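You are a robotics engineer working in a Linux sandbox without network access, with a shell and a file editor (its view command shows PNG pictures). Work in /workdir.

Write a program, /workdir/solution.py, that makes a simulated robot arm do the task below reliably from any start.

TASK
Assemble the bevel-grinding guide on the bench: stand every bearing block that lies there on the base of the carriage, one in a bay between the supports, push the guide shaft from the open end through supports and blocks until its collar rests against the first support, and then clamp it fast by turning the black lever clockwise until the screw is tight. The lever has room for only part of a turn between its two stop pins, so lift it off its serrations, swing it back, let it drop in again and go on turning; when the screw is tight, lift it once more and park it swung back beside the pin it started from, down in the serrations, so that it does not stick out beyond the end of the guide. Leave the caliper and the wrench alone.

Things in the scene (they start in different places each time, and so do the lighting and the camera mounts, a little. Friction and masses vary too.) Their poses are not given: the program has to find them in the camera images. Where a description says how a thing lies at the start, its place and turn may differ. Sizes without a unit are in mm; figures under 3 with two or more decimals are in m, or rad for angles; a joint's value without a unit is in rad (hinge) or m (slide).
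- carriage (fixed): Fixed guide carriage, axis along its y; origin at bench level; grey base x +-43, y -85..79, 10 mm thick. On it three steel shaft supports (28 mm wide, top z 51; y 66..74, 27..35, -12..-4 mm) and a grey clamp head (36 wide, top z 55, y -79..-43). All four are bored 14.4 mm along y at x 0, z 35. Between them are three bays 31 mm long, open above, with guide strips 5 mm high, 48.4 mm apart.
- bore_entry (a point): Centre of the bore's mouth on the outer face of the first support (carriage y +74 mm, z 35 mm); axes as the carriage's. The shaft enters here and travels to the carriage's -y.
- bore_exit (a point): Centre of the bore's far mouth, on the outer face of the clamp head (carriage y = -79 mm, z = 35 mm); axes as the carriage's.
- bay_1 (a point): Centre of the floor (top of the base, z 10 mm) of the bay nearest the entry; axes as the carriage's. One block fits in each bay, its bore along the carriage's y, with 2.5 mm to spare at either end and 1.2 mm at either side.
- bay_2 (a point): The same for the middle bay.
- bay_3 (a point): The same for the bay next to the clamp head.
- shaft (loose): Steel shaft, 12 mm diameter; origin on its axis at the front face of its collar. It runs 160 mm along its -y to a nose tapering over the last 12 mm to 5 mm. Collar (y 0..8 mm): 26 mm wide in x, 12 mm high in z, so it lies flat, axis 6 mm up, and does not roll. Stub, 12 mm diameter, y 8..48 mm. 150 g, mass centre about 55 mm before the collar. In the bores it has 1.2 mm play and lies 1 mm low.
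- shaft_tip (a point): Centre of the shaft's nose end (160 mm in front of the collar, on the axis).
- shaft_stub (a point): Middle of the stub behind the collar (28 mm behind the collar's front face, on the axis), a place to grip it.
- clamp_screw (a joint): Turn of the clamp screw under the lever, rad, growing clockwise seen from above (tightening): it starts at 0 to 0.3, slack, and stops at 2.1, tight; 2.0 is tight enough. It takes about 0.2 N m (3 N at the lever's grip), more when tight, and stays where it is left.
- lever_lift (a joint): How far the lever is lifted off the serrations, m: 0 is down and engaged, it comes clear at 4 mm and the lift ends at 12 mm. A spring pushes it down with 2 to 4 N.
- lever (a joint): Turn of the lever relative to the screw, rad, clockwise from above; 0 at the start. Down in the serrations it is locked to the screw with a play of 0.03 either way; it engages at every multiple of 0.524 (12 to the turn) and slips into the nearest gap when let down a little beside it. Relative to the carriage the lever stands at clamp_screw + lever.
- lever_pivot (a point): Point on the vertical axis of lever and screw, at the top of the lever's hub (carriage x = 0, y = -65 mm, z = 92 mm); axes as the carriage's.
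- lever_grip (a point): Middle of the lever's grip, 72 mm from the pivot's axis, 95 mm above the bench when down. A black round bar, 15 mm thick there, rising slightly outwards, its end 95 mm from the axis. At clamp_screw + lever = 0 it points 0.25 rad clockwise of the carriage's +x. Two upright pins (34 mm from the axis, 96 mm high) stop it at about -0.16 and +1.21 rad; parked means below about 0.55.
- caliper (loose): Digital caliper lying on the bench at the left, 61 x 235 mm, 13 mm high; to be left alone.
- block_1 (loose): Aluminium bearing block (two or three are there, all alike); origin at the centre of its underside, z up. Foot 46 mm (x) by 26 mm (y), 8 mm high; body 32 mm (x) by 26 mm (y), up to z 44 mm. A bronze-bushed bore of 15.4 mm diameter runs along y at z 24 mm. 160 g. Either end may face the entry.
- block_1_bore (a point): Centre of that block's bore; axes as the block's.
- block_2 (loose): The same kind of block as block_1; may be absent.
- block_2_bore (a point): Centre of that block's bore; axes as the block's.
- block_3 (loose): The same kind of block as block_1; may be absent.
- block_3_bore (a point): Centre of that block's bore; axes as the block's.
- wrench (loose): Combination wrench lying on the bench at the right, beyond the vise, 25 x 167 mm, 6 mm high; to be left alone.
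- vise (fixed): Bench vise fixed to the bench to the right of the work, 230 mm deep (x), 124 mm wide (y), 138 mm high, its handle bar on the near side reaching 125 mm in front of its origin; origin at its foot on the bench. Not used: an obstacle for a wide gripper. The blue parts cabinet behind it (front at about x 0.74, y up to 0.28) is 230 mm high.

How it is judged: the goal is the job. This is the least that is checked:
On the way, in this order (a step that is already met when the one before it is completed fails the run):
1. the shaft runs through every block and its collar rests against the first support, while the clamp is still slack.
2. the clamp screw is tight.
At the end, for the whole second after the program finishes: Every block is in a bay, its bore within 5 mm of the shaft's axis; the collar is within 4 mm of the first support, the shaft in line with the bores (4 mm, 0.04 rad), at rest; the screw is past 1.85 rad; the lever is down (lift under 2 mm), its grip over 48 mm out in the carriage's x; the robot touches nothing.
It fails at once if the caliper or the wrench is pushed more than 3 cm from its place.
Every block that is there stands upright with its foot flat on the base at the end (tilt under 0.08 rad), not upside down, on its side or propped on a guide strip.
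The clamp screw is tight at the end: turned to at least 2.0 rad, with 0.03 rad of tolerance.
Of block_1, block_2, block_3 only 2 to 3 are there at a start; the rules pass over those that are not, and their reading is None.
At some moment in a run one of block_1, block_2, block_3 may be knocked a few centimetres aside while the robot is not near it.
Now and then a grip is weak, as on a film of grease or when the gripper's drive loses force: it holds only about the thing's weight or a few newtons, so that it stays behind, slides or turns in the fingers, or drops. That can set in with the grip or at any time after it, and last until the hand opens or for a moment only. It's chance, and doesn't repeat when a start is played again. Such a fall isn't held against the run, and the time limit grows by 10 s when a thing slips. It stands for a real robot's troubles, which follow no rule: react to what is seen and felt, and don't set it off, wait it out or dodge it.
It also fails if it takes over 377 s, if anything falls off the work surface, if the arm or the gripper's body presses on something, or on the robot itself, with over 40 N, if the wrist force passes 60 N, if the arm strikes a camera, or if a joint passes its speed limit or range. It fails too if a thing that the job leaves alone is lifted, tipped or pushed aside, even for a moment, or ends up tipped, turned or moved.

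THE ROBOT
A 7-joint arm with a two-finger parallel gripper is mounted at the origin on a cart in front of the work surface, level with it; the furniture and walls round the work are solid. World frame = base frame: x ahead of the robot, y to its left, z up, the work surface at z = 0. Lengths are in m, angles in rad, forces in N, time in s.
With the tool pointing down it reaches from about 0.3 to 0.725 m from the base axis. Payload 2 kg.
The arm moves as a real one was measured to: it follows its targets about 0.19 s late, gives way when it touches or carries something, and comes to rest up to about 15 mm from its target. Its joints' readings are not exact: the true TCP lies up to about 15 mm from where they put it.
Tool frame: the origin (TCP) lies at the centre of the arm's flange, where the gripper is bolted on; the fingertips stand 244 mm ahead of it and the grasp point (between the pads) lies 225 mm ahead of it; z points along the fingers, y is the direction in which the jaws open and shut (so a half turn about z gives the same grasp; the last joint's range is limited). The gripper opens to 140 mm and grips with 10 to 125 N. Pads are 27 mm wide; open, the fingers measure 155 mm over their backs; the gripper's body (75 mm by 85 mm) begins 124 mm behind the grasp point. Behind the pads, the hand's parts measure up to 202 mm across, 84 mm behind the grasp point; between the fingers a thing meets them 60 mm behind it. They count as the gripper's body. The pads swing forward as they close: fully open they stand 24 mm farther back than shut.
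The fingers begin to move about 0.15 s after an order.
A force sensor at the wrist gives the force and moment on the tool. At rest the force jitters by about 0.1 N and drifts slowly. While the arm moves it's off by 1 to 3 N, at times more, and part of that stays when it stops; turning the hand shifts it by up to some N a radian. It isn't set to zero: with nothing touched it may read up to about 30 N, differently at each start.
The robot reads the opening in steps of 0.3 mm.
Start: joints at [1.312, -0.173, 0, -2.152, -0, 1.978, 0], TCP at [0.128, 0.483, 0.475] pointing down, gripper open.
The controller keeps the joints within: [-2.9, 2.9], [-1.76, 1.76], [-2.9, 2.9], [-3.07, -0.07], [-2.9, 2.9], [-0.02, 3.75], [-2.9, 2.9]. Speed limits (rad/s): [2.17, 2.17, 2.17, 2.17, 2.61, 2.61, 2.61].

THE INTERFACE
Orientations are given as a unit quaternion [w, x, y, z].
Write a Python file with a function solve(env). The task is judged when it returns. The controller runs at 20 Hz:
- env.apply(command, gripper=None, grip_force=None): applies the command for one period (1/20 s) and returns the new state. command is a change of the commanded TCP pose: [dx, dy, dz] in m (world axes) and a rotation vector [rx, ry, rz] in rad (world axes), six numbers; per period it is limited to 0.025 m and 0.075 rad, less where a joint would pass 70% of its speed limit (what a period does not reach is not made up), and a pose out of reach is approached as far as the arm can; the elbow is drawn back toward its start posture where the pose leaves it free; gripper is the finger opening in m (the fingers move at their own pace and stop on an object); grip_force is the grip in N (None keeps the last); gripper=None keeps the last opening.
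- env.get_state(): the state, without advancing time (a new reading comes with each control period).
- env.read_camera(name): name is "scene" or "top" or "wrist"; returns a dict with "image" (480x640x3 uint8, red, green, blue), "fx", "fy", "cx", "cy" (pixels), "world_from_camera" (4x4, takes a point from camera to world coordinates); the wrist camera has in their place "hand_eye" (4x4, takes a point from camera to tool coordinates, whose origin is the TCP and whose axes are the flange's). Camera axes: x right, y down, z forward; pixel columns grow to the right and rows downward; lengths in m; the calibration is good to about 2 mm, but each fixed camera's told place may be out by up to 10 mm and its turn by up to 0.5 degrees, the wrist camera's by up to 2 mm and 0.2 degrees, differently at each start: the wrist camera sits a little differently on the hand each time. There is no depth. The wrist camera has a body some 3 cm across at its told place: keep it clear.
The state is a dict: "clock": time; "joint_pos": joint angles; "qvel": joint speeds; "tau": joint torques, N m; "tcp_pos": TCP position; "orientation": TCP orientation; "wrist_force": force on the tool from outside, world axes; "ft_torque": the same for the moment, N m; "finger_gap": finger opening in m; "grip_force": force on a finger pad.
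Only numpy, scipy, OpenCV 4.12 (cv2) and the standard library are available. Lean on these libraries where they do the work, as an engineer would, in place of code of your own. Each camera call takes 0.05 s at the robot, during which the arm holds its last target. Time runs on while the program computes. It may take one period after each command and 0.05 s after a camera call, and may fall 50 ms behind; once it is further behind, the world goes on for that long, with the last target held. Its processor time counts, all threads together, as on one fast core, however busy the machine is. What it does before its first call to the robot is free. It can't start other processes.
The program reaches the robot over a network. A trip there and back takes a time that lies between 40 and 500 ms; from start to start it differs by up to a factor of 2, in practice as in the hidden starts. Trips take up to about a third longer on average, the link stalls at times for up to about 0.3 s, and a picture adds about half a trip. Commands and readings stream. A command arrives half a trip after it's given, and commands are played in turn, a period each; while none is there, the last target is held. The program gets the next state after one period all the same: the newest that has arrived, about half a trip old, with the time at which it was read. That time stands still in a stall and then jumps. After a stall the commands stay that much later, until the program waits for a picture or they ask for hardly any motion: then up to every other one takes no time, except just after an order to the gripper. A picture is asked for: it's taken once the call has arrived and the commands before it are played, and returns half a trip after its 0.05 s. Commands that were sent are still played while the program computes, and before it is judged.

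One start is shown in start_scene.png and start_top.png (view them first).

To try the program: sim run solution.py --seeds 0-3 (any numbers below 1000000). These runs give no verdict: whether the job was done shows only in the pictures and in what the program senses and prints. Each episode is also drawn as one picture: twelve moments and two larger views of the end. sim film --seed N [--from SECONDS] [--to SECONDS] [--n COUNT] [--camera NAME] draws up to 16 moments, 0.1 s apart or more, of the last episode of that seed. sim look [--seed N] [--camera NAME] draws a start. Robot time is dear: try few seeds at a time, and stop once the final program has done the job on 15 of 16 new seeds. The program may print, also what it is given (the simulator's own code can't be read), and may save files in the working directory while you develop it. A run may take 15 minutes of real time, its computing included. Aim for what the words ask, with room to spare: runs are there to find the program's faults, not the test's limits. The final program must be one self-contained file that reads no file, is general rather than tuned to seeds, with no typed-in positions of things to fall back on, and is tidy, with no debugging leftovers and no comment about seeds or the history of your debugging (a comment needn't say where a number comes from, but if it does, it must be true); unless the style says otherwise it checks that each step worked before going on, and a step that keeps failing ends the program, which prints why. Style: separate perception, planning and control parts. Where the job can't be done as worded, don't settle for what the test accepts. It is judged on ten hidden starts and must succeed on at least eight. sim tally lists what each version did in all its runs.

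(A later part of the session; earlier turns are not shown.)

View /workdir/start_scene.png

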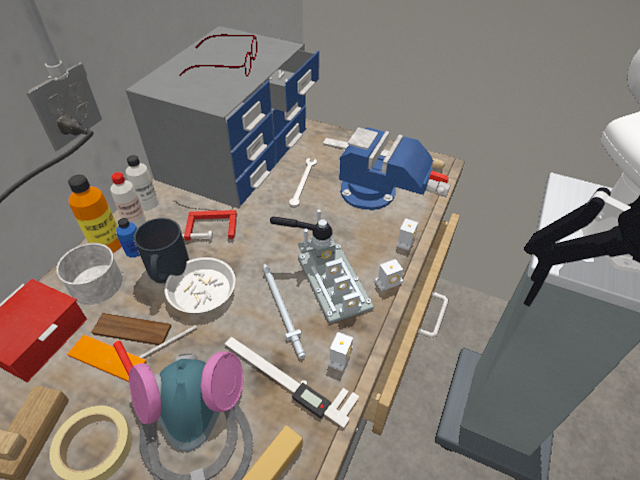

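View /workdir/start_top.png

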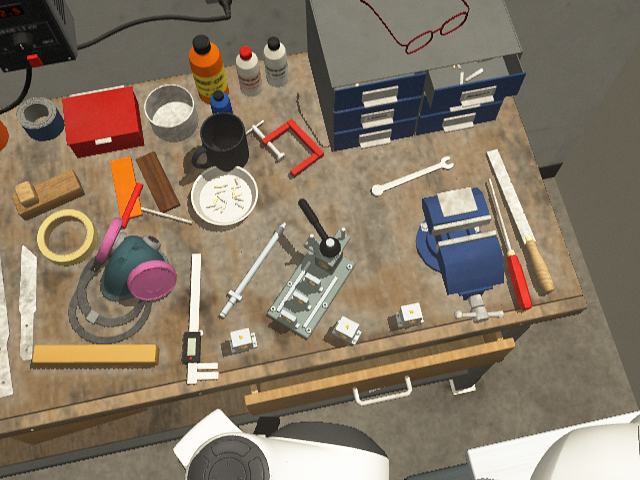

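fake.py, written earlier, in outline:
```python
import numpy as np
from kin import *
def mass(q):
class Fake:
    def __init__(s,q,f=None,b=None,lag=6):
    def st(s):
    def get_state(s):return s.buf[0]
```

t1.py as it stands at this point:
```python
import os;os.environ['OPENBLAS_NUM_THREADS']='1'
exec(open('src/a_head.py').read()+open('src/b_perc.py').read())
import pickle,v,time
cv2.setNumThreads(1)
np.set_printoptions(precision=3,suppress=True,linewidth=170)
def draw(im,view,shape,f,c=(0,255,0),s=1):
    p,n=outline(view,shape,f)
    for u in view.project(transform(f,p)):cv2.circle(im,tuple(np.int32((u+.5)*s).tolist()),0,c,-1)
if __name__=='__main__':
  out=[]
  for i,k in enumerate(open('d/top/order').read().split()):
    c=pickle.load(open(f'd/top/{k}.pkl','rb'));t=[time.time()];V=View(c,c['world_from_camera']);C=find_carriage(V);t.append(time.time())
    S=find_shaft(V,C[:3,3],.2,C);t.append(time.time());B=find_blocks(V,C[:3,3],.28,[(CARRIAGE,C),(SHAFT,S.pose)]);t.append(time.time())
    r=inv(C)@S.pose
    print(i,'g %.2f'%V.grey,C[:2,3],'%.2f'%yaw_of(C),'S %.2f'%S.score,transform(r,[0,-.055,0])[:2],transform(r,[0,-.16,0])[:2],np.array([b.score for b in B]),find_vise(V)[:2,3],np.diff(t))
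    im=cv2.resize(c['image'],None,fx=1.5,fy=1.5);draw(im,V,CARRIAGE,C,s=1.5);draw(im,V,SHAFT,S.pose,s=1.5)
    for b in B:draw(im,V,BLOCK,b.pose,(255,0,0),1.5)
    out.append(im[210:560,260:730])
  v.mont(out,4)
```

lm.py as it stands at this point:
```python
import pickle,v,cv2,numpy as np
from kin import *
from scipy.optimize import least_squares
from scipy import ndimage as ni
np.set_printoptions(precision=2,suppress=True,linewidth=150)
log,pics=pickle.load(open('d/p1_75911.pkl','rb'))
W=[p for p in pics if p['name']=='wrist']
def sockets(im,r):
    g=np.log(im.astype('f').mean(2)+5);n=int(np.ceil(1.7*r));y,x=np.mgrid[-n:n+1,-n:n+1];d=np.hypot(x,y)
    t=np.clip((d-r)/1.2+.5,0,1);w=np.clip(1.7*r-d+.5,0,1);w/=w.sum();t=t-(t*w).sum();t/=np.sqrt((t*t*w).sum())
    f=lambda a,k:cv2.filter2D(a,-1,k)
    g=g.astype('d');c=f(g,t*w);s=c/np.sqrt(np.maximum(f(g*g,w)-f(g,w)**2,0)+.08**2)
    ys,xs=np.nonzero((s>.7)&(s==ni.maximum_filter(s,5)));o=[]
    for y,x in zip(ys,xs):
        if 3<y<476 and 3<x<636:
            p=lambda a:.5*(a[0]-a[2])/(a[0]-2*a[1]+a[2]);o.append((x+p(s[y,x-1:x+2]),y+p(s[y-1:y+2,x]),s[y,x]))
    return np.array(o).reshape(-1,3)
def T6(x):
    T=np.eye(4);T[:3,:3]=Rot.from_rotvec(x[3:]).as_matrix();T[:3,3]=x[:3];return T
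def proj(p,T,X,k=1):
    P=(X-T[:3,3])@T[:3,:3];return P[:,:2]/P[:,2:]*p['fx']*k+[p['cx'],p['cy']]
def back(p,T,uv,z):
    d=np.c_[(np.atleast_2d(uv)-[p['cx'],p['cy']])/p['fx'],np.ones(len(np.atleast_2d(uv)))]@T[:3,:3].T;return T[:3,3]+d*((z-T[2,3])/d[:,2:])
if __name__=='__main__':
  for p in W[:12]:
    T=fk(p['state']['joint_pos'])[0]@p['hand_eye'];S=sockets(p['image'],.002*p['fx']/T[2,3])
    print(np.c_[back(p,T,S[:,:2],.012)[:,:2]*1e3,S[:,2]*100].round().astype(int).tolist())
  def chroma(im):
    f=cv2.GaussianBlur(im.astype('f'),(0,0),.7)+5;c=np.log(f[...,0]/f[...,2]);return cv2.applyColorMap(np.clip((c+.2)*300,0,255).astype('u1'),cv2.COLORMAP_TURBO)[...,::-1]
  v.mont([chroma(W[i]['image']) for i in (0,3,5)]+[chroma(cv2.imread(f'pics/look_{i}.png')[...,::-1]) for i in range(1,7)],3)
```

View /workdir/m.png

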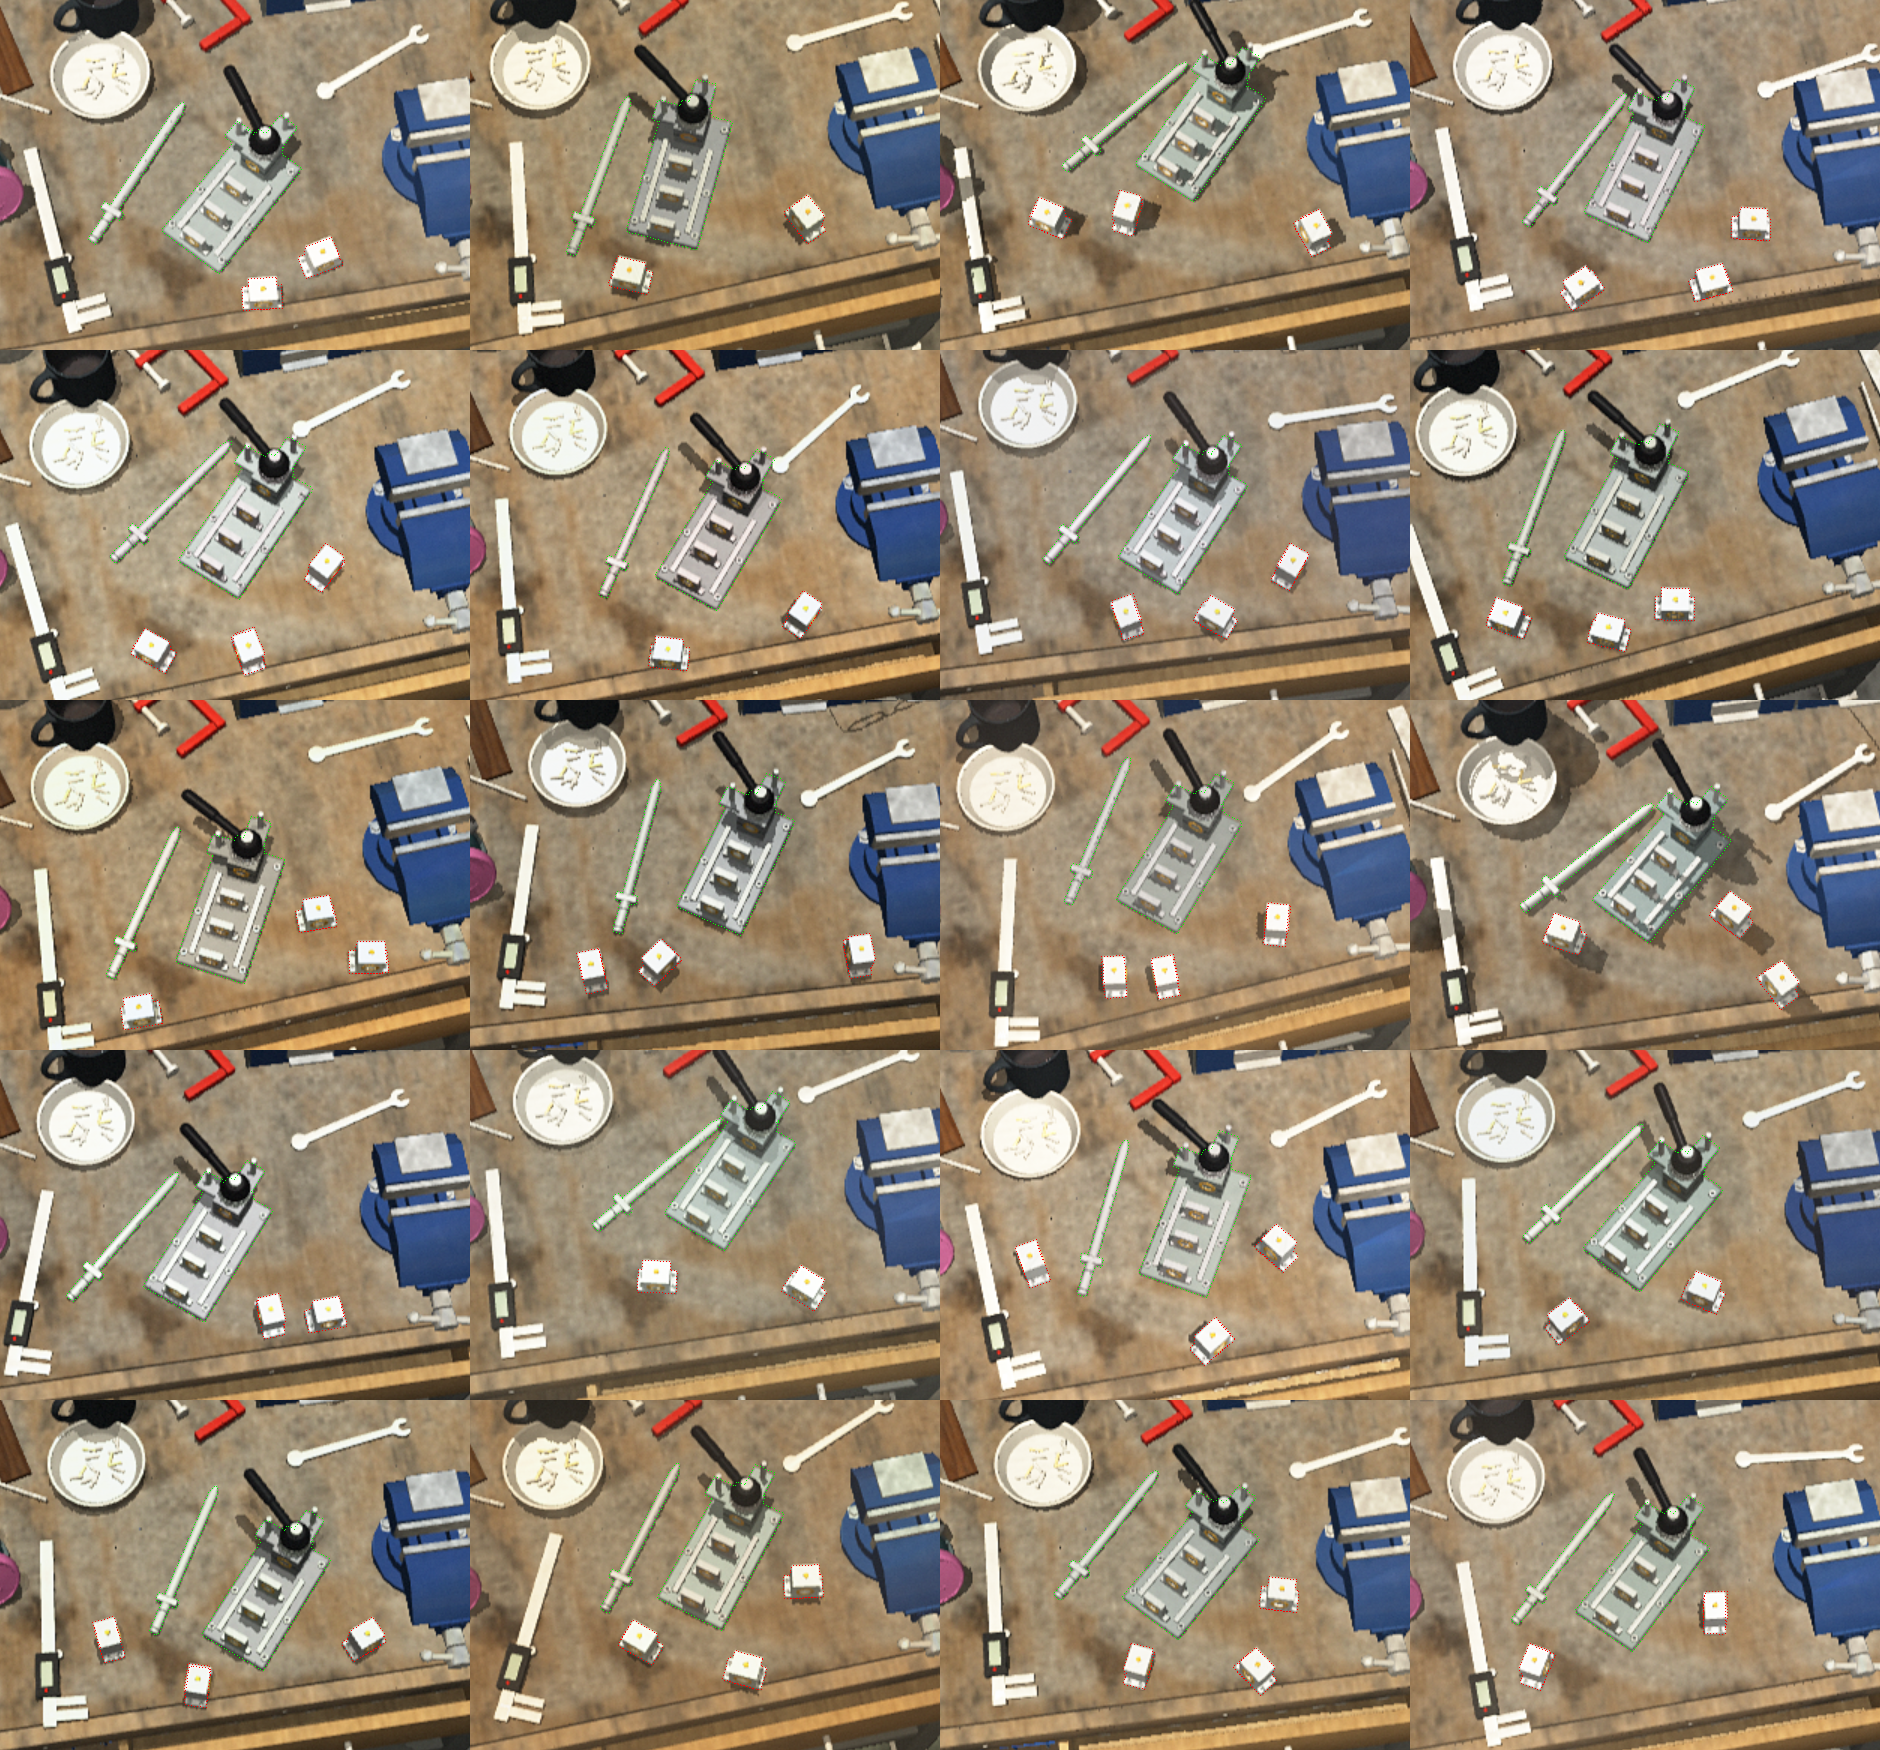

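```bash
cd /workdir; cat > src/c_plan.py <<'E'
# ======================================================================================
# Planning
# ======================================================================================

TRAVEL_Z = 0.17  # height of the grasp point at which the fingers clear lever and vise
CARRY_Z = 0.064  # height of a block's underside at which it clears the supports and other blocks
LEVER_RADIUS = 64 * MM
VISE = [box((0, 185), (-105, 0), (0, 138)), box((-45, 0), (-105, 0), (0, 108)),
        box((30, 165), (0, 15), (0, 25))]

# `grasp` is the hand's pose in the frame of the thing; `goal` is where the thing is to go.
Transfer = namedtuple("Transfer", "grasp width opening goal")


def twist(hand):
    """The hand's yaw, on the branch that the last joint can reach."""
    bearing = np.arctan2(hand[1, 3], hand[0, 3])
    return bearing + wrap(yaw_of(hand) - bearing)


def straight_path(start, goal):
    """A function from 0..1 to the poses between two hand poses; also its length and its angle."""
    spin = np.r_[np.zeros(5), twist(goal) - twist(start)]
    rest = difference(goal, displaced(start, spin))
    return (lambda u: displaced(displaced(start, u * spin), u * rest),
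            norm(rest[:3]), norm(rest[3:] + spin[3:]))


def at_height(frame, height):
    return raised(frame, height - frame[2, 3])


def viewpoint(target, yaw, height=TRAVEL_Z, lean=(0.0, 0.0)):
    """Hand pose from which the wrist camera sees the target clear of the fingers."""
    return pose(*target[:2], 0, yaw) @ turned(*lean) @ pose(0.04, 0, height) @ DOWN


def calibration_viewpoints(carriage):
    """Views of the carriage that differ enough to tell the arm's errors from the camera's."""
    centre = carriage[:3, 3]
    bearing = np.arctan2(centre[1], centre[0])
    return [viewpoint(centre, bearing + turn, height, lean) for turn, height, lean in (
        (1.5, 0.21, (0, 0)), (1.5, 0.15, (0, 0.3)), (0.7, 0.16, (-0.3, -0.15)),
        (-0.3, 0.22, (0.25, 0)), (-1.2, 0.15, (0, 0)))]


def reachable(hand):
    """Whether the arm can take the hand there with room to spare in every joint."""
    bearing = np.arctan2(hand[1, 3], hand[0, 3])
    joints = np.array([bearing, 0.3, 0, -2.0, 0, 2.3, bearing - twist(hand)])
    for _ in range(10):
        flange, jacobian = flange_and_jacobian(joints)
        miss = difference(hand @ inv(HAND), flange)
        jacobian[:, 2] = 0
        joints += np.clip(np.linalg.pinv(jacobian) @ miss, -0.4, 0.4)
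    inside = np.all((joints > JOINT_RANGE[0] + 0.2) & (joints < JOINT_RANGE[1] - 0.2))
    return norm(miss) < MM and inside and joints[3] < -0.85


def hand_points(opening):
    """Points that fill the fingers, their links, the gripper's body, the camera and the wrist."""
    def fill(x, y, z, step):
        return box(*(np.linspace(a, b, int(abs(b - a) / step) + 2) for a, b in (x, y, z)))

    half = opening / 2 / MM
    side = np.vstack([fill((-13.5, 13.5), (half, half + 8), (-45, 19), 6),
                      fill((-20, 20), (half, half + 14), (-124, -45), 12),
                      fill((-14, 14), (half + 14, half + 32), (-95, -55), 10),
                      fill((-14, 14), (40, 64), (-170, -95), 14),
                      fill((-38, 38), (0, 43), (-225, -124), 20),
                      fill((-55, 55), (0, 55), (-340, -225), 30)])
    return np.vstack([side, side * [1, -1, 1], fill((-92, -48), (-36, 8), (-227, -183), 22)])


def clearance(points, obstacles):
    """Least distance from the points to the bench and to the parts' bounding boxes."""
    least = points[:, 2].min() + 0.01  # fingertips may come close to the bench
    for shape, frame in obstacles:
        local = transform(inv(frame), points)
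        for part in shape:
            outside = local - np.clip(local, part.min(axis=0), part.max(axis=0))
            least = min(least, np.sqrt(np.sum(outside ** 2, axis=1).min()))
    return least


def block_grasps(block, goal, leans):
    """Grasps across a block that come from above both where it is and where it is to go."""
    for quarter, lean in itertools.product(range(4), leans):
        grasp = pose(0, 0, BLOCK_CENTRE[2], quarter * np.pi / 2) @ turned(ry=lean) @ DOWN
        if max((frame @ grasp)[2, 2] for frame in (block, goal)) > -np.cos(0.96):
            continue
        width = 32 * MM if quarter % 2 else 26 * MM
        pads = box((-13.5, 13.5), (-width / 2 / MM, width / 2 / MM), (-19, 19))
        for back in np.arange(12, 27, 2) * MM:
            held = grasp @ pose(z=-back)
            off_bench = all(transform(f @ held, pads)[:, 2].min() > 4 * MM for f in (block, goal))
            off_foot = quarter % 2 == 0 or transform(held, pads)[:, 2].min() > 13 * MM
            if off_bench and off_foot:
                yield Transfer(held, width, width + 13 * MM, goal)
                break


def first_feasible(block, transfers, obstacles, goal_obstacles):
    """Of the transfers with room for the hand at both ends, the one that turns and leans least."""
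    def effort(transfer):
        start, end = block @ transfer.grasp, transfer.goal @ transfer.grasp
        wrist = abs(twist(start) - np.arctan2(start[1, 3], start[0, 3]))
        return abs(twist(end) - twist(start)) + 0.5 * wrist + 30 * (start[2, 2] + end[2, 2])

    for transfer in sorted(transfers, key=effort):
        start, end = block @ transfer.grasp, transfer.goal @ transfer.grasp
        points = hand_points(transfer.opening)
        if (clearance(transform(start, points), obstacles) > 0
                and clearance(transform(end, points), goal_obstacles) > 0
                and reachable(start) and reachable(end)):
            return transfer
    return None


def padded(shape, margin):
    return [np.array([part.min(axis=0) - margin, part.max(axis=0) + margin]) for part in shape]


def plan_into_bay(block, bay, obstacles):
    """A transfer straight into the bay, where the fingers only fit on the block's sides."""
    transfers = [transfer for goal in (bay, bay @ pose(yaw=np.pi))
                 for transfer in block_grasps(block, goal, [0.0]) if transfer.width > 0.03]
    return first_feasible(block, transfers, obstacles, [])


def plan_regrasp(block, spots, obstacles):
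    """A transfer to a free spot that leaves the block upright, or else nearer to upright."""
    leans = np.radians(np.arange(-135, 136, 22.5).tolist() + [-51, 51])
    stances = [UPRIGHT] if block[2, 2] > -0.5 else [ON_SIDE]
    for spot, stance in itertools.product(spots, stances):
        goals = [pose(*spot, 0, yaw) @ stance for yaw in full_turn(8)]
        transfers = [transfer for goal in goals for transfer in block_grasps(block, goal, leans)]
        transfer = first_feasible(block, transfers, obstacles, obstacles)
        if transfer:
            return transfer
    raise Failure("there is no room to grip a block")


def free_spots(bench, obstacles, count=3):
    """The roomiest places within the hull of points that are known to lie on the bench."""
    low, high = bench.min(axis=0), bench.max(axis=0)
    grid = np.mgrid[low[0]:high[0]:0.015, low[1]:high[1]:0.015].reshape(2, -1).T
    grid = grid[Delaunay(bench).find_simplex(grid) >= 0]
    room = [min(norm(np.clip(local, part.min(axis=0), part.max(axis=0)) - local)
                for shape, frame in obstacles for local in [transform(inv(frame), [*spot, 0.01])]
                for part in shape) for spot in grid]
    return grid[np.argsort(room)[::-1][:count]]


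def block_route(block, bay, carriage):
    """Poses that take a lifted block over its bay, from the side if the clamp is in the way."""
    over = at_height(bay, CARRY_Z + 8 * MM)
    x, y, _ = transform(inv(carriage), block[:3, 3])
    if y < 0 and abs(x) > 0.06:
        return [displaced(over, np.r_[np.sign(x) * 0.065 * carriage[:3, 0], 0, 0, 0]), over]
    return [over]


def shaft_in_bores(carriage, depth):
    """The shaft's pose with its nose `depth` past the entry."""
    return carriage @ pose(0, ENTRY_Y + SHAFT_LENGTH - depth, BORE_Z - 0.5 * MM)


def shaft_nose(carriage, shaft):
    return transform(inv(carriage) @ shaft, [0, -SHAFT_LENGTH, 0])


def plan_shaft_grasp(shaft, obstacles):
    """Grasp and opening near the shaft's balance point, with the camera over its nose."""
    for along, opening in itertools.product(np.arange(0, 36, 12), (30, 24, 19)):
        grasp = pose(0, SHAFT_BALANCE + along * MM, FINGERTIP - 5 * MM, np.pi / 2) @ DOWN
        if clearance(transform(shaft @ grasp, hand_points(opening * MM)), obstacles) > 2 * MM:
            return grasp, opening * MM
    raise Failure("there is no room to grip the shaft")


def shaft_route(shaft, carriage):
    """Poses that take the lifted shaft back past the supports and in front of the entry."""
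    ready = shaft_in_bores(carriage, -12 * MM)
    x, y, _ = shaft_nose(carriage, shaft)
    return [ready @ pose(x=np.sign(x) * 0.04), ready] if y < ENTRY_Y else [ready]


def lever_hand(carriage, angle, lift=0.0):
    """The hand's pose on the lever's grip."""
    grip = pose(LEVER_RADIUS, 0, LEVER_Z + 3 * MM + lift)
    return carriage @ PIVOT @ pose(yaw=-angle) @ grip @ DOWN


def lever_state(carriage, hand):
    """The angle and lift of the lever that is held by the hand."""
    x, y, z = transform(inv(carriage @ PIVOT), hand[:3, 3])
    return -np.arctan2(y, x), z - lever_hand(carriage, 0)[2, 3]


E
cat > src/d_ctrl.py <<'E'
# ======================================================================================
# Control
# ======================================================================================

class Setback(Exception):
    """A step went wrong in a way that another try may mend."""


class Arm:
    """Makes the hand follow a reference pose in calibrated coordinates.

    The arm is a soft spring to its target and its joints stick, so the target is led by the
    torque that friction and load take, and an integrator removes what is left.
    """

    # Stiffness, and the half width and middle of each joint's friction band, from logged motions.
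    JOINT_STIFFNESS = np.diag([40.0, 30, 50, 25, 35, 25, 10])
    TOOL_STIFFNESS = np.diag([400.0, 400, 400, 15, 15, 15])
    FRICTION = np.array([0.70, 1.05, 0.52, 0.80, 0.81, 0.83, 0.35])
    FRICTION_MIDDLE = np.array([0.55, -0.55, 0.42, 0.10, 0.03, -0.10, 0.06])
    ELBOW_RETURN = 0.038
    DEAD_BAND = np.array([1, 1, 1, 1.5, 4, 4, 10]) * 1e-4
    METRIC = np.array([1, 1, 1, 0.25, 0.25, 0.25])

    def __init__(self, env):
        self.env = env
        self.state = env.get_state()
        self.joint_offsets = np.zeros(7)
        self.target = joint_frames(self.joints)[-1]
        self.planned_joints = self.joints.copy()
        self.slide = np.zeros(7)  # the way each joint is being urged, -1..1
        self.integrals = deque([np.zeros(7)], maxlen=24)
        self.references = deque(maxlen=16)
        self.forces = deque([self.state["wrist_force"]], maxlen=4)
        self.load = np.zeros(3)  # force that the hand is to exert
        self.opening, self.grip_force = None, None
        self.held_width = None
        self.stay()

    @property
    def joints(self):
        return np.asarray(self.state["joint_pos"])

    @property
    def hand(self):
        return joint_frames(self.joints + self.joint_offsets)[-1] @ HAND

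    @property
    def reference(self):
        return self.references[-1] @ HAND

    @property
    def force(self):
        return np.mean(self.forces, axis=0)

    def stay(self):
        """Take the hand's present pose as the reference."""
        self.references.extend([self.hand @ inv(HAND)] * self.references.maxlen)

    def recalibrate(self, joint_offsets):
        self.joint_offsets = joint_offsets
        self.stay()

    def picture(self, camera):
        picture = self.env.read_camera(camera)
        self.state = self.env.get_state()
        return picture

    def _tracking_error(self, flange):
        """Error to the nearest reference that this reading may answer to, and their speed."""
        past = np.array(self.references)[:-5]
        turns = Rotation.from_matrix(past[:, :3, :3] @ flange[:3, :3].T).as_rotvec()
        errors = np.c_[past[:, :3, 3] - flange[:3, 3], turns] * self.METRIC
        steps = np.diff(errors, axis=0)
        share = -np.sum(errors[:-1] * steps, axis=1) / (np.sum(steps ** 2, axis=1) + 1e-15)
        errors = errors[:-1] + np.clip(share, 0, 1)[:, None] * steps
        return errors[norm(errors, axis=1).argmin()] / self.METRIC, norm(steps, axis=1).max() / PERIOD

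    def step(self, reference=None, feedback=True):
        """One control period."""
        wanted = self.references[-1] if reference is None else reference @ inv(HAND)
        flange, jacobian = flange_and_jacobian(self.joints + self.joint_offsets)
        inverse = np.linalg.pinv(jacobian)
        stiffness = self.JOINT_STIFFNESS + jacobian.T @ self.TOOL_STIFFNESS @ jacobian

        elbow = (np.eye(7) - inverse @ jacobian)[:, 2] * self.planned_joints[2]
        motion = inverse @ difference(wanted, self.references[-1]) - self.ELBOW_RETURN * elbow
        self.planned_joints += motion
        error, speed = self._tracking_error(flange) if feedback else (np.zeros(6), 0.0)
        joint_error = inverse @ error
        excess = joint_error - np.clip(joint_error, -self.DEAD_BAND, self.DEAD_BAND)
        self.slide = np.clip(self.slide + motion / 3e-4 + np.clip(excess / 2e-3, -0.15, 0.15), -1, 1)
        gain = 1.0 / (1 + (speed / 0.05) ** 2)
        self.integrals.append(self.integrals[-1] + gain * PERIOD * stiffness @ joint_error)

        wrench = np.r_[self.load, np.cross(flange[:3, :3] @ HAND[:3, 3], self.load)]
        torque = (self.FRICTION_MIDDLE + 0.88 * self.FRICTION * self.slide + self.integrals[-1]
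                  + jacobian.T @ wrench)
        misreading = difference(joint_frames(self.joints)[-1], flange)
        lead = jacobian @ np.linalg.solve(stiffness, torque) + 0.3 * error + misreading
        command = difference(displaced(wanted, lead), self.target)
        command /= max(1.0, norm(command[:3]) / 0.02, norm(command[3:]) / 0.07)

        self.state = self.env.apply(command, self.opening, self.grip_force)
        self.target = displaced(self.target, command)
        self.references.append(wanted)
        self.forces.append(self.state["wrist_force"])
        if self.held_width and self.state["finger_gap"] < self.held_width - 4 * MM:
            self.held_width = None
            raise Setback("it slipped out of the fingers")

    def wait(self, seconds, feedback=True):
        for _ in range(round(seconds / PERIOD)):
            self.step(feedback=feedback)

    def follow(self, path, seconds, limit=25.0, load=None):
        """Ease along path(0..1), changing to the new load. Stops at `limit` newtons of contact."""
        count = max(round(seconds / PERIOD), 5)
        rest, old_load = self.force, self.load
        for u in np.arange(1, count + 1) / count:
            if load is not None:
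                self.load = old_load + min(u * seconds / 0.3, 1) * (load - old_load)
            self.step(path(u * u * (3 - 2 * u)))
            if norm(self.state["wrist_force"] - rest) > limit:
                self.give_way()
                raise Setback("the hand met something in its way")

    def move(self, goal, speed=0.18, limit=25.0, load=None):
        path, length, angle = straight_path(self.reference, goal)
        seconds = max(length / speed, angle / 0.8, 3 * np.sqrt(length), 0.3)
        self.follow(path, seconds, limit, load)

    def travel(self, goal):
        """Rise clear of everything on the bench, then go to a pose that is as high."""
        height = min(TRAVEL_Z, goal[2, 3])
        if self.reference[2, 3] < height - 0.03:
            self.move(at_height(self.reference, height - 0.01))
        self.move(goal)

    def settle(self, tolerance, patience=3.0):
        """Hold until the hand stays within the tolerance of its reference."""
        calm = 0
        for _ in range(round(patience / PERIOD)):
            self.step()
            miss = difference(self.reference, self.hand)
            calm = calm + 1 if max(norm(miss[:3]), 0.1 * norm(miss[3:])) < tolerance else 0
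            if calm == 3:
                return True
        return False

    def come_to_rest(self):
        for _ in range(40):
            self.step()
            still = np.allclose(self.references[-7], self.references[-1])
            if still and np.abs(self.state["qvel"][1::2]).max() < 0.012:
                return

    def give_way(self):
        """Stop pushing on what the hand has met."""
        self.integrals.extend([self.integrals[0]] * self.integrals.maxlen)
        self.stay()

    def press(self, direction, force, travel):
        """Push with a force rising to `force`; says whether the hand went less than `travel`."""
        start, old_load = self.hand, self.load
        held = True
        for share in np.r_[np.linspace(0, 1, round(force * 2)), np.ones(12)]:
            self.load = old_load + share * force * direction
            self.step(feedback=False)
            if difference(self.hand, start)[:3] @ direction > travel:
                held = False
                break
        reached = self.hand
        self.load = old_load
        self.wait(0.3, feedback=False)
        return held, reached

    def open(self, opening):
        self.opening, self.held_width = opening, None

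    def release(self, opening):
        self.open(opening)
        self.load = np.zeros(3)
        for _ in range(30):
            self.step(feedback=False)
            if self.state["finger_gap"] > opening - 4 * MM:
                return

    def grip(self, width, force):
        """Close on a thing of the given width; from then on every step watches for its loss."""
        self.opening, self.grip_force = 0.0, force
        readings = {}
        for _ in range(50):
            self.step(feedback=False)
            readings[self.state["clock"]] = self.state["finger_gap"]
            gaps = list(readings.values())[-4:]
            if len(gaps) == 4 and np.ptp(gaps) < 0.4 * MM and gaps[-1] < width + 3 * MM:
                break
        if abs(self.state["finger_gap"] - width) > 3 * MM:
            raise Setback(f"the fingers closed to {self.state['finger_gap'] / MM:.0f} mm")
        self.held_width = width


E
cat > src/e_job.py <<'E'
# ======================================================================================
# The job
# ======================================================================================

class Job:
    def __init__(self, env):
        self.arm = Arm(env)
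        self.home = self.arm.hand
        self.calibration = None
        self.shaft = self.vise = self.bench = None
        self.loose = []   # last known poses of the blocks that are not yet in a bay
        self.filled = []  # indices of the bays that hold a block

    @property
    def carriage(self):
        return self.calibration.carriage

    def report(self, text):
        print(f"{self.arm.state['clock']:6.1f} s  {text}")

    def run(self):
        self.survey()
        while self.loose:
            self.persist("seating a block", self.seat_block, 6)
        self.persist("inserting the shaft", self.insert_shaft, 5)
        self.persist("clamping", self.clamp, 5)
        self.report("done")

    def persist(self, name, step, tries):
        for _ in range(tries):
            try:
                return step()
            except Setback as setback:
                reason = setback
                self.report(f"{name}: {reason}")
                self.let_go()
        raise Failure(f"{name} failed {tries} times, at last because {reason}")

    def let_go(self):
        """Open a little and draw the fingers back."""
        arm = self.arm
        arm.release(min(max(arm.state["finger_gap"] + 12 * MM, arm.opening or 0), 0.14))
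        arm.move(arm.reference @ pose(z=-0.04), 0.08, limit=45)

    # ---- looking

    def glance(self):
        return self.calibration.view(self.arm.picture("wrist"), self.arm.joints)

    def look(self, hand):
        """Take a wrist picture from the hand pose, and improve the calibration with it."""
        self.arm.travel(hand)
        self.arm.come_to_rest()
        view = self.calibration.learn(self.arm.picture("wrist"), self.arm.joints)
        self.arm.recalibrate(self.calibration.joint_offsets)
        return view

    def survey(self):
        picture = self.arm.picture("top")
        top = View(picture, picture["world_from_camera"])
        self.calibration = Calibration(find_carriage(top))
        for hand in calibration_viewpoints(self.carriage):
            self.look(hand)
        if len(self.calibration.observations) < 4 or self.calibration.misfit > 2:
            raise Failure("the screws of the carriage could not be measured")
        top.camera = pose(*difference(self.carriage, self.calibration.guess)[:3]) @ top.camera
        self.top = top
        centre = self.carriage[:3, 3]
        self.vise = find_vise(top)
        self.shaft = find_shaft(top, centre, 0.2, self.carriage).pose
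        self.loose = [block.pose for block in find_blocks(top, centre, 0.28, self.fixtures())]
        if not 2 <= len(self.loose) <= 3:
            raise Failure(f"{len(self.loose)} blocks are to be seen, not two or three")
        self.loose.sort(key=lambda block: -block[1, 3])
        self.bench = np.array([frame[:2, 3] for frame in (*self.loose, self.shaft, self.carriage)])
        self.report(f"found {len(self.loose)} blocks")

    def fixtures(self):
        seated = [(BLOCK, self.carriage @ BAYS[index]) for index in self.filled]
        return [(CARRIAGE, self.carriage), (SHAFT, self.shaft), *seated]

    def obstacles(self, blocks):
        return [*self.fixtures(), ([LEVER_SPACE], self.carriage), (padded(VISE, 6 * MM), self.vise),
                *((padded(BLOCK, 2 * MM), block) for block in blocks)]

    # ---- blocks

    def locate_block(self, bay):
        """Measure the next block from close by; returns it and the other loose blocks."""
        expected, others = self.loose[0], self.loose[1:]
        transfer = plan_into_bay(expected, self.carriage @ BAYS[bay], [])
        yaw = yaw_of(expected @ transfer.grasp if transfer else self.arm.hand)
        view = self.look(viewpoint(expected[:3, 3], yaw))
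        seen = [b.pose for b in find_blocks(view, expected[:3, 3], 0.08, self.fixtures())]
        seen = [b for b in seen if all(distance(b, other) > 0.015 for other in others)]
        if not seen:
            raise Failure("a block is lost")
        seen.sort(key=lambda block: distance(block, expected))
        self.loose[0] = seen[0]
        return seen[0], others + seen[1:]

    def seat_block(self):
        bay = min(set(range(len(BAYS))) - set(self.filled))
        self.arm.open(0.06)
        block, others = self.locate_block(bay)
        obstacles = self.obstacles(others)
        transfer = plan_into_bay(block, self.carriage @ BAYS[bay], obstacles)
        direct = transfer is not None
        if not direct:
            transfer = plan_regrasp(block, free_spots(self.bench, obstacles), obstacles)
        grasp = self.pick(block, transfer.grasp, transfer.opening, transfer.width)
        try:
            if not direct:
                self.set_aside(block, grasp, transfer.goal)
                raise Setback("it had to be set down for another grip")
            self.lower_into_bay(block, grasp, transfer.goal)
        finally:
            self.loose[0] = self.arm.hand @ inv(grasp)
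        self.let_go()
        self.loose.pop(0)
        self.filled.append(bay)
        self.report(f"block in bay {bay + 1}")

    def pick(self, thing, grasp, opening, width):
        """Grip a thing; returns the hand's pose in its frame, given that the pads centre it."""
        arm, hand = self.arm, thing @ grasp
        arm.open(opening)
        above = hand @ pose(z=-0.04)
        if abs(twist(above) - twist(arm.reference)) > 0.3 or above[2, 2] > -0.98:
            arm.travel(at_height(above, TRAVEL_Z))
        arm.move(at_height(above, max(above[2, 3], TRAVEL_Z - 0.03)))
        arm.move(above, 0.12)
        arm.settle(2 * MM, 1.5)
        arm.move(hand, 0.035, limit=8)
        arm.settle(0.8 * MM, 2.0)
        if distance(arm.hand, hand) > 4 * MM:
            arm.give_way()
            raise Setback("the fingers did not get round it")
        arm.grip(width, 70)
        miss = difference(inv(hand) @ arm.hand, np.eye(4))
        return grasp @ displaced(np.eye(4), miss * [1, 0, 1, 0, 1, 0])

    def set_aside(self, block, grasp, goal):
        arm = self.arm
        height = CARRY_Z + 0.045
        arm.move(at_height(block @ grasp, max(height, arm.hand[2, 3] + 0.03)), 0.08, load=BLOCK_WEIGHT * UP)
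        arm.move(at_height(goal @ grasp, height), 0.12)
        arm.move(raised(goal, 8 * MM) @ grasp, 0.08, limit=10)
        arm.move(raised(goal, -MM) @ grasp, 0.02, limit=10)
        arm.wait(0.4, feedback=False)

    def block_sag(self, nipple):
        """How far the held block has slid down, by where its nipple now appears."""
        view, hand = self.glance(), self.arm.hand
        pixel = find_nipple(view, transform(hand, nipple), 12 * MM)
        if pixel is None:
            raise Setback("the block has turned in the fingers")
        sags = np.arange(-2, 30, 0.25) * MM
        track = view.project(transform(hand, nipple + np.outer(sags, UP)))
        return sags[norm(track - pixel, axis=1).argmin()]

    def lower_into_bay(self, block, grasp, goal):
        arm = self.arm
        view = self.glance()
        expected = transform(arm.hand @ inv(grasp), NIPPLE)
        pixel = find_nipple(view, expected, 5 * MM)
        if pixel is None:
            raise Setback("the block is not where it should be in the fingers")
        nipple = transform(inv(arm.hand), view.on_plane(pixel, expected[2]))
        DBG("inhand", (NIPPLE - transform(grasp, nipple)) / MM, arm.state["finger_gap"])
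        grasp = pose(*(NIPPLE - transform(grasp, nipple))) @ grasp

        lifted = at_height(block, max(CARRY_Z, block[2, 3] + 0.015))
        arm.move(lifted @ grasp, 0.08, load=BLOCK_WEIGHT * UP)
        for waypoint in block_route(block, goal, self.carriage):
            arm.move(waypoint @ grasp, 0.12, limit=12)
        arm.move(raised(goal, 47 * MM) @ grasp, 0.02, limit=6)
        arm.settle(0.7 * MM)
        sag = self.block_sag(nipple)
        DBG("sag", sag / MM)
        arm.move(raised(goal, 8 * MM) @ grasp, 0.022, limit=6)
        arm.settle(0.5 * MM)
        arm.move(raised(goal, -1.5 * MM) @ grasp, 0.012, limit=8)
        arm.wait(0.4)
        _, reached = arm.press(-UP, 3.0, 0.02)
        miss = (inv(goal) @ reached @ inv(grasp))[:3, 3]
        sag = self.block_sag(nipple)
        DBG("landed", miss / MM, sag / MM)
        arm.give_way()
        if miss[2] - sag > 2.5 * MM:
            raise Setback("the block did not reach the floor of the bay")

    # ---- shaft

    def insert_shaft(self):
        self.arm.open(0.06)
        view = self.look(viewpoint(transform(self.shaft, [0, -0.03, 0]), yaw_of(self.shaft) + np.pi / 2))
        score, self.shaft = fit_outline([view], SHAFT, self.shaft, reaches=(8 * MM, 5 * MM, 3 * MM, 1.5 * MM))
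        DBG("shaft", score)
        self.start_shaft()
        self.push_shaft()
        self.report("shaft home")

    def start_shaft(self):
        """Pick the shaft up and lead it as far into the bores as the fingers allow."""
        arm = self.arm
        grasp, opening = plan_shaft_grasp(self.shaft, [([*CARRIAGE, LEVER_SPACE], self.carriage)])
        grasp = self.pick(self.shaft, grasp, opening, 12 * MM)
        DBG("gap", arm.state["finger_gap"], grasp[:3, 3] / MM)
        arm.move(at_height(self.shaft, BORE_Z) @ grasp, 0.05, load=SHAFT_WEIGHT * UP)
        arm.come_to_rest()
        self.check_shaft(grasp)
        for waypoint in shaft_route(self.shaft, self.carriage):
            arm.move(waypoint @ grasp, 0.09, limit=12)
        arm.move(shaft_in_bores(self.carriage, -4 * MM) @ grasp, 0.02, limit=8)
        arm.settle(1.0 * MM)
        self.check_shaft(grasp)
        self.shaft = shaft_in_bores(self.carriage, SHAFT_LENGTH + grasp[1, 3] - PAD_HALF_WIDTH - 5 * MM)
        arm.move(self.shaft @ grasp, 0.025, limit=10)
        arm.settle(1.5 * MM, 1.0)
        DBG("started", difference(arm.hand, arm.reference) / MM)
        self.let_go()

    def check_shaft(self, grasp):
        view = self.glance()
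        held = self.arm.hand @ inv(grasp)
        score, seen = fit_outline([view], SHAFT, held)
        DBG("held", score, transform(inv(held) @ seen, [0, -SHAFT_LENGTH, 0]) / MM, yaw_of(inv(held) @ seen))

    def push_shaft(self):
        """Push the shaft home by its end with the shut fingers."""
        arm = self.arm
        behind = pose(0, STUB_END + PAD_HALF_WIDTH, FINGERTIP - 13 * MM, np.pi / 2) @ DOWN
        arm.open(0.0)
        arm.move(self.shaft @ pose(0, 0.01, 0.04) @ behind)
        arm.come_to_rest()
        score, seen = fit_outline([self.glance()], SHAFT, raised(self.shaft, -2 * MM))
        DBG("partly", score, (inv(self.shaft) @ seen)[:3, 3] / MM)
        arm.move(self.shaft @ pose(0, 0.008) @ behind, 0.05, limit=8)
        arm.settle(1.5 * MM, 1.0)
        self.shaft = shaft_in_bores(self.carriage, SHAFT_LENGTH)
        arm.move(self.shaft @ behind, 0.025, limit=15)
        _, reached = arm.press(-self.carriage[:3, 1], 8.0, 0.03)
        DBG("pushed", (inv(self.shaft) @ reached @ inv(behind))[:3, 3] / MM)
        arm.give_way()
        arm.move(self.shaft @ pose(0, 0.012) @ behind, 0.04)
        arm.move(self.shaft @ pose(0, 0.012, 0.05) @ behind)
        arm.come_to_rest()
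        score, seen = fit_outline([self.glance()], SHAFT, self.shaft)
        DBG("home", score, (inv(self.shaft) @ seen)[:3, 3] / MM)

    # ---- lever

    def clamp(self):
        arm = self.arm
        arm.open(0.05)
        view = self.look(viewpoint(lever_hand(self.carriage, 0.4)[:3, 3], yaw_of(lever_hand(self.carriage, 0.3))))
        angle = find_lever(view, self.carriage)
        DBG("lever", angle)
        self.pick(lever_hand(self.carriage, angle), pose(), 36 * MM, 15 * MM)
        DBG("gap", arm.state["finger_gap"], lever_state(self.carriage, arm.hand))
        self.notches = 0
        for _ in range(8):
            tight = SCREW_TIGHT + LEVER_PLAY - self.notches * NOTCH
            self.swing(min(tight, LEVER_STOPS[1] - 0.07), push=3.0)
            if tight < LEVER_STOPS[1] - 0.07:
                held, reached = arm.press(arm.reference[:3, 1], 10.0, 0.015)
                DBG("press", held, lever_state(self.carriage, reached), tight)
                if not held:
                    self.notches -= 1
                    continue
                if tight < NOTCH / 2:
                    break
            self.ratchet_back()
        self.swing(tight - LEVER_PLAY)
        self.let_go()
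        view = self.look(viewpoint(lever_hand(self.carriage, 0.4)[:3, 3], yaw_of(lever_hand(self.carriage, 0.3))))
        DBG("lever", find_lever(view, self.carriage))

    def swing(self, goal, lift=0.0, push=0.0):
        """Take the held lever round to an angle, pushing it clockwise with `push` newtons."""
        arm = self.arm
        start, _ = lever_state(self.carriage, arm.reference)
        upward = arm.load[2] * UP

        def path(u):
            hand = lever_hand(self.carriage, start + u * (goal - start), lift)
            arm.load = upward + push * hand[:3, 1]
            return hand

        arm.follow(path, 0.3 + abs(goal - start) / 0.35, limit=20)
        arm.settle(1.2 * MM, 1.5)
        DBG("swing", goal, lever_state(self.carriage, arm.hand), arm.force)

    def ratchet_back(self):
        arm = self.arm
        angle = lever_state(self.carriage, arm.hand)[0] - LEVER_PLAY
        self.swing(angle)
        count = int((angle - LEVER_STOPS[0] - 0.04) / NOTCH)
        arm.move(lever_hand(self.carriage, angle, 9 * MM), 0.015, load=3.0 * UP)
        arm.settle(1.5 * MM, 2.0)
        DBG("lifted", lever_state(self.carriage, arm.hand), arm.force)
        self.glance()
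        self.notches += count
        self.swing(angle - count * NOTCH, 9 * MM)
        arm.move(lever_hand(self.carriage, angle - count * NOTCH), 0.015, load=np.zeros(3))
        arm.settle(1.2 * MM, 1.0)
        DBG("down", lever_state(self.carriage, arm.hand), arm.force)
        self.glance()


def solve(env):
    cv2.setNumThreads(1)
    job = Job(env)
    try:
        job.run()
    except (Failure, Setback) as reason:
        job.report(f"stopped: {reason}")
E
cat > src/z_dev.py <<'E'


import pickle, traceback
np.set_printoptions(precision=3, suppress=True, linewidth=200)
_J = []
def DBG(*a):
    print("      %.1f" % _J[-1].arm.state["clock"], *[np.round(np.array(x, float), 4) if not isinstance(x, str) and x is not None else x for x in a])
class _Rec:
    def __init__(s, env): s.e = env; s.log = []; s.pics = []
    def get_state(s): return s.e.get_state()
    def apply(s, c, g=None, f=None):
        st = s.e.apply(c, g, f); a = _J[-1].arm
        s.log.append((st, a.references[-1], a.joint_offsets, a.integrals[-1], a.slide, a.load)); return st
    def read_camera(s, n):
        c = s.e.read_camera(n); s.pics.append(dict(c, name=n, state=s.e.get_state())); return c
def solve(env):
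    cv2.setNumThreads(1)
    r = _Rec(env); job = (globals().get("TestJob") or Job)(r); _J.append(job)
    try: job.run()
    except (Failure, Setback) as e: job.report(f"stopped: {e}")
    except Exception: print(traceback.format_exc())
    finally:
        c = job.calibration; k = int(r.pics[0]["image"].sum()) % 100000
        print("dump", k, "cal", c.solution, len(c.observations), getattr(c, "misfit", None), c.grey)
        pickle.dump(dict(log=r.log, pics=r.pics, carriage=c.carriage, dq=c.joint_offsets, mount=c.mount, grey=c.grey), open(f"d/r{k}.pkl", "wb"))
E
cat > mk.sh <<'E'
cat src/[a-e]_*.py src/z_dev.py $1 > dev.py
cat src/[a-e]_*.py | grep -v '^ *DBG(' > solution.py
E
sh mk.sh
cat > t2.py <<'E'
import os;os.environ['OPENBLAS_NUM_THREADS']='1'
from dev import *
import time
log,pics=pickle.load(open('d/p1_75911.pkl','rb'))
top=View(pics[0],pics[0]['world_from_camera']);cal=Calibration(find_carriage(top))
W=[p for p in pics if p['name']=='wrist'][:10]
for p in W:
    t=time.time();V=cal.learn(p,p['state']['joint_pos']);print(len(cal.observations),cal.misfit,cal.joint_offsets*1e3,cal.mount[:3,3]*1e3,time.time()-t)
C=cal.carriage
for p in W:
    V=cal.view(p,p['state']['joint_pos']);t=time.time();B=find_blocks(V,[.4,.28],.08,[(CARRIAGE,C)]);S=find_shaft(V,[.55,.45],.05,C)
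    print([np.r_[b.score,b.pose[:2,3]*1e3,yaw_of(b.pose)%np.pi] for b in B],np.r_[S.score,S.pose[:2,3]*1e3,yaw_of(S.pose)],find_lever(V,C),round(time.time()-t,2))
print([reachable(h) for h in calibration_viewpoints(C)],[reachable(h) for h in calibration_viewpoints(pose(.57,.33))])
for i,k in enumerate(open('d/top/order').read().split()):
    c=pickle.load(open(f'd/top/{k}.pkl','rb'));V=View(c,c['world_from_camera']);C=find_carriage(V);B=[b.pose for b in find_blocks(V,C[:3,3],.28,[(CARRIAGE,C)])]
    print(i,[plan_into_bay(b,C@BAYS[0],[(CARRIAGE,C),(padded(VISE,.006),find_vise(V))]+[(padded(BLOCK,.002),o) for o in B if o is not b]) is not None for b in B],end=' ')
from fake import Fake
a=Arm(Fake([.6,.3,0,-2.1,0,2.4,-1.5],Arm.FRICTION,Arm.FRICTION_MIDDLE));t=time.time();a.move(viewpoint([.5,.3],0));print(a.env.t,a.settle(.0005),a.env.t,time.time()-t)
E
python3 t2.py
```

```text
1 0.05591687645969985 [ 0.168  3.627  0.139 -4.682  8.521 -2.88   0.094] [ 0.005 -0.012  0.065] 0.10125136375427246
2 0.12605578074546936 [ 0.026  2.913 -0.574 -3.994 13.547 -6.825  0.271] [-0.322 -0.145 -0.145] 0.10711359977722168
3 0.15011686254081946 [  0.435   0.375  -7.418  -5.181  16.461 -11.193  -1.095] [-0.099 -0.142 -0.158] 0.10058808326721191
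4 0.16193416123742455 [  0.309   0.672  -5.294  -3.619  15.455 -14.073  -1.859] [-0.165 -0.201 -0.001] 0.10535717010498047
5 0.2039356843780133 [  0.062   0.832  -3.085  -3.605  15.809 -14.356  -3.732] [-0.058 -0.275 -0.139] 0.08855652809143066
6 0.22858351808726407 [ -0.026   1.392  -2.355  -2.722  16.047 -15.     -4.238] [ 0.218 -0.269 -0.054] 0.0839381217956543
7 0.23148572969377262 [ -0.108   1.571  -1.981  -0.88   16.642 -16.576  -4.529] [ 0.36  -0.175  0.497] 0.08484768867492676
8 0.30958676522384965 [ -0.128  -0.463  -2.612  -2.298  17.363 -13.754  -5.455] [-1.09  -0.087  1.098] 0.09305047988891602
9 0.378457332459332 [ -0.37    0.852  -0.052  -2.077  17.49  -13.633  -6.376] [-0.922 -0.164  0.392] 0.10519695281982422
10 0.35985964353156774 [ -0.351   1.878  -0.407  -1.655  17.74  -13.106  -6.662] [-1.156  0.011  0.084] 0.10298776626586914
[array([  1.   , 376.044, 323.741,   1.472]), array([  0.998, 407.834, 248.43 ,   1.788])] [  1.    513.707 479.379   0.865] 0.19500000000000062 0.68
[array([  0.995, 376.458, 324.019,   1.47 ]), array([  0.887, 408.266, 248.49 ,   1.799])] [  1.    513.618 479.558   0.865] 0.19500000000000062 0.61
[array([  1.   , 376.389, 323.89 ,   1.471]), array([  1.   , 407.886, 248.502,   1.805])] [  1.    513.758 479.506   0.865] 0.19500000000000062 0.63
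[array([  1.   , 408.017, 248.374,   1.793]), array([  1.   , 376.671, 323.886,   1.469])] [  1.    513.813 479.386   0.866] None 0.62
[array([  1.   , 407.886, 248.481,   1.798]), array([  1.   , 376.288, 323.824,   1.471])] [  0.998 513.591 479.667   0.866] None 0.61
[array([  0.994, 376.378, 323.787,   1.469])] [  1.    513.738 479.442   0.866] None 0.57
[array([  0.997, 407.702, 248.344,   1.803]), array([  1.   , 376.426, 324.093,   1.472])] [  0.414 402.884 387.267   0.749] None 0.63
[array([  0.878, 407.707, 248.537,   1.8  ]), array([  1.   , 376.741, 324.118,   1.454])] [  0.382 521.984 258.908  -2.393] 0.6050000000000009 0.6
[array([  1.   , 376.507, 323.817,   1.466])] [  1.    513.835 479.333   0.866] 0.33500000000000074 0.61
[array([  0.998, 407.924, 248.381,   1.799]), array([  0.998, 376.312, 323.775,   1.465])] [  0.999 513.762 479.587   0.865] 0.20000000000000062 0.6
[np.True_, np.True_, np.True_, np.True_, np.True_] [np.True_, np.True_, np.True_, np.True_, np.True_]
0 [True, True] 1 [True, True] 2 [True, True, False] 3 [True, True, False] 4 [True, True, True] 5 [True, True] 6 [False, True, True] 7 [True, True, True] 8 [True, True, False] 9 [False, True, True] 10 [True, True, True] 11 [True, True, True] 12 [True, True] 13 [True, True] 14 [True, True, True] 15 [True, True] 16 [False, True, True] 17 [True, True, False] 18 [True, True, False] 19 [True, True] 2.5999999999999988 True 3.2999999999999963 0.18686985969543457
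```

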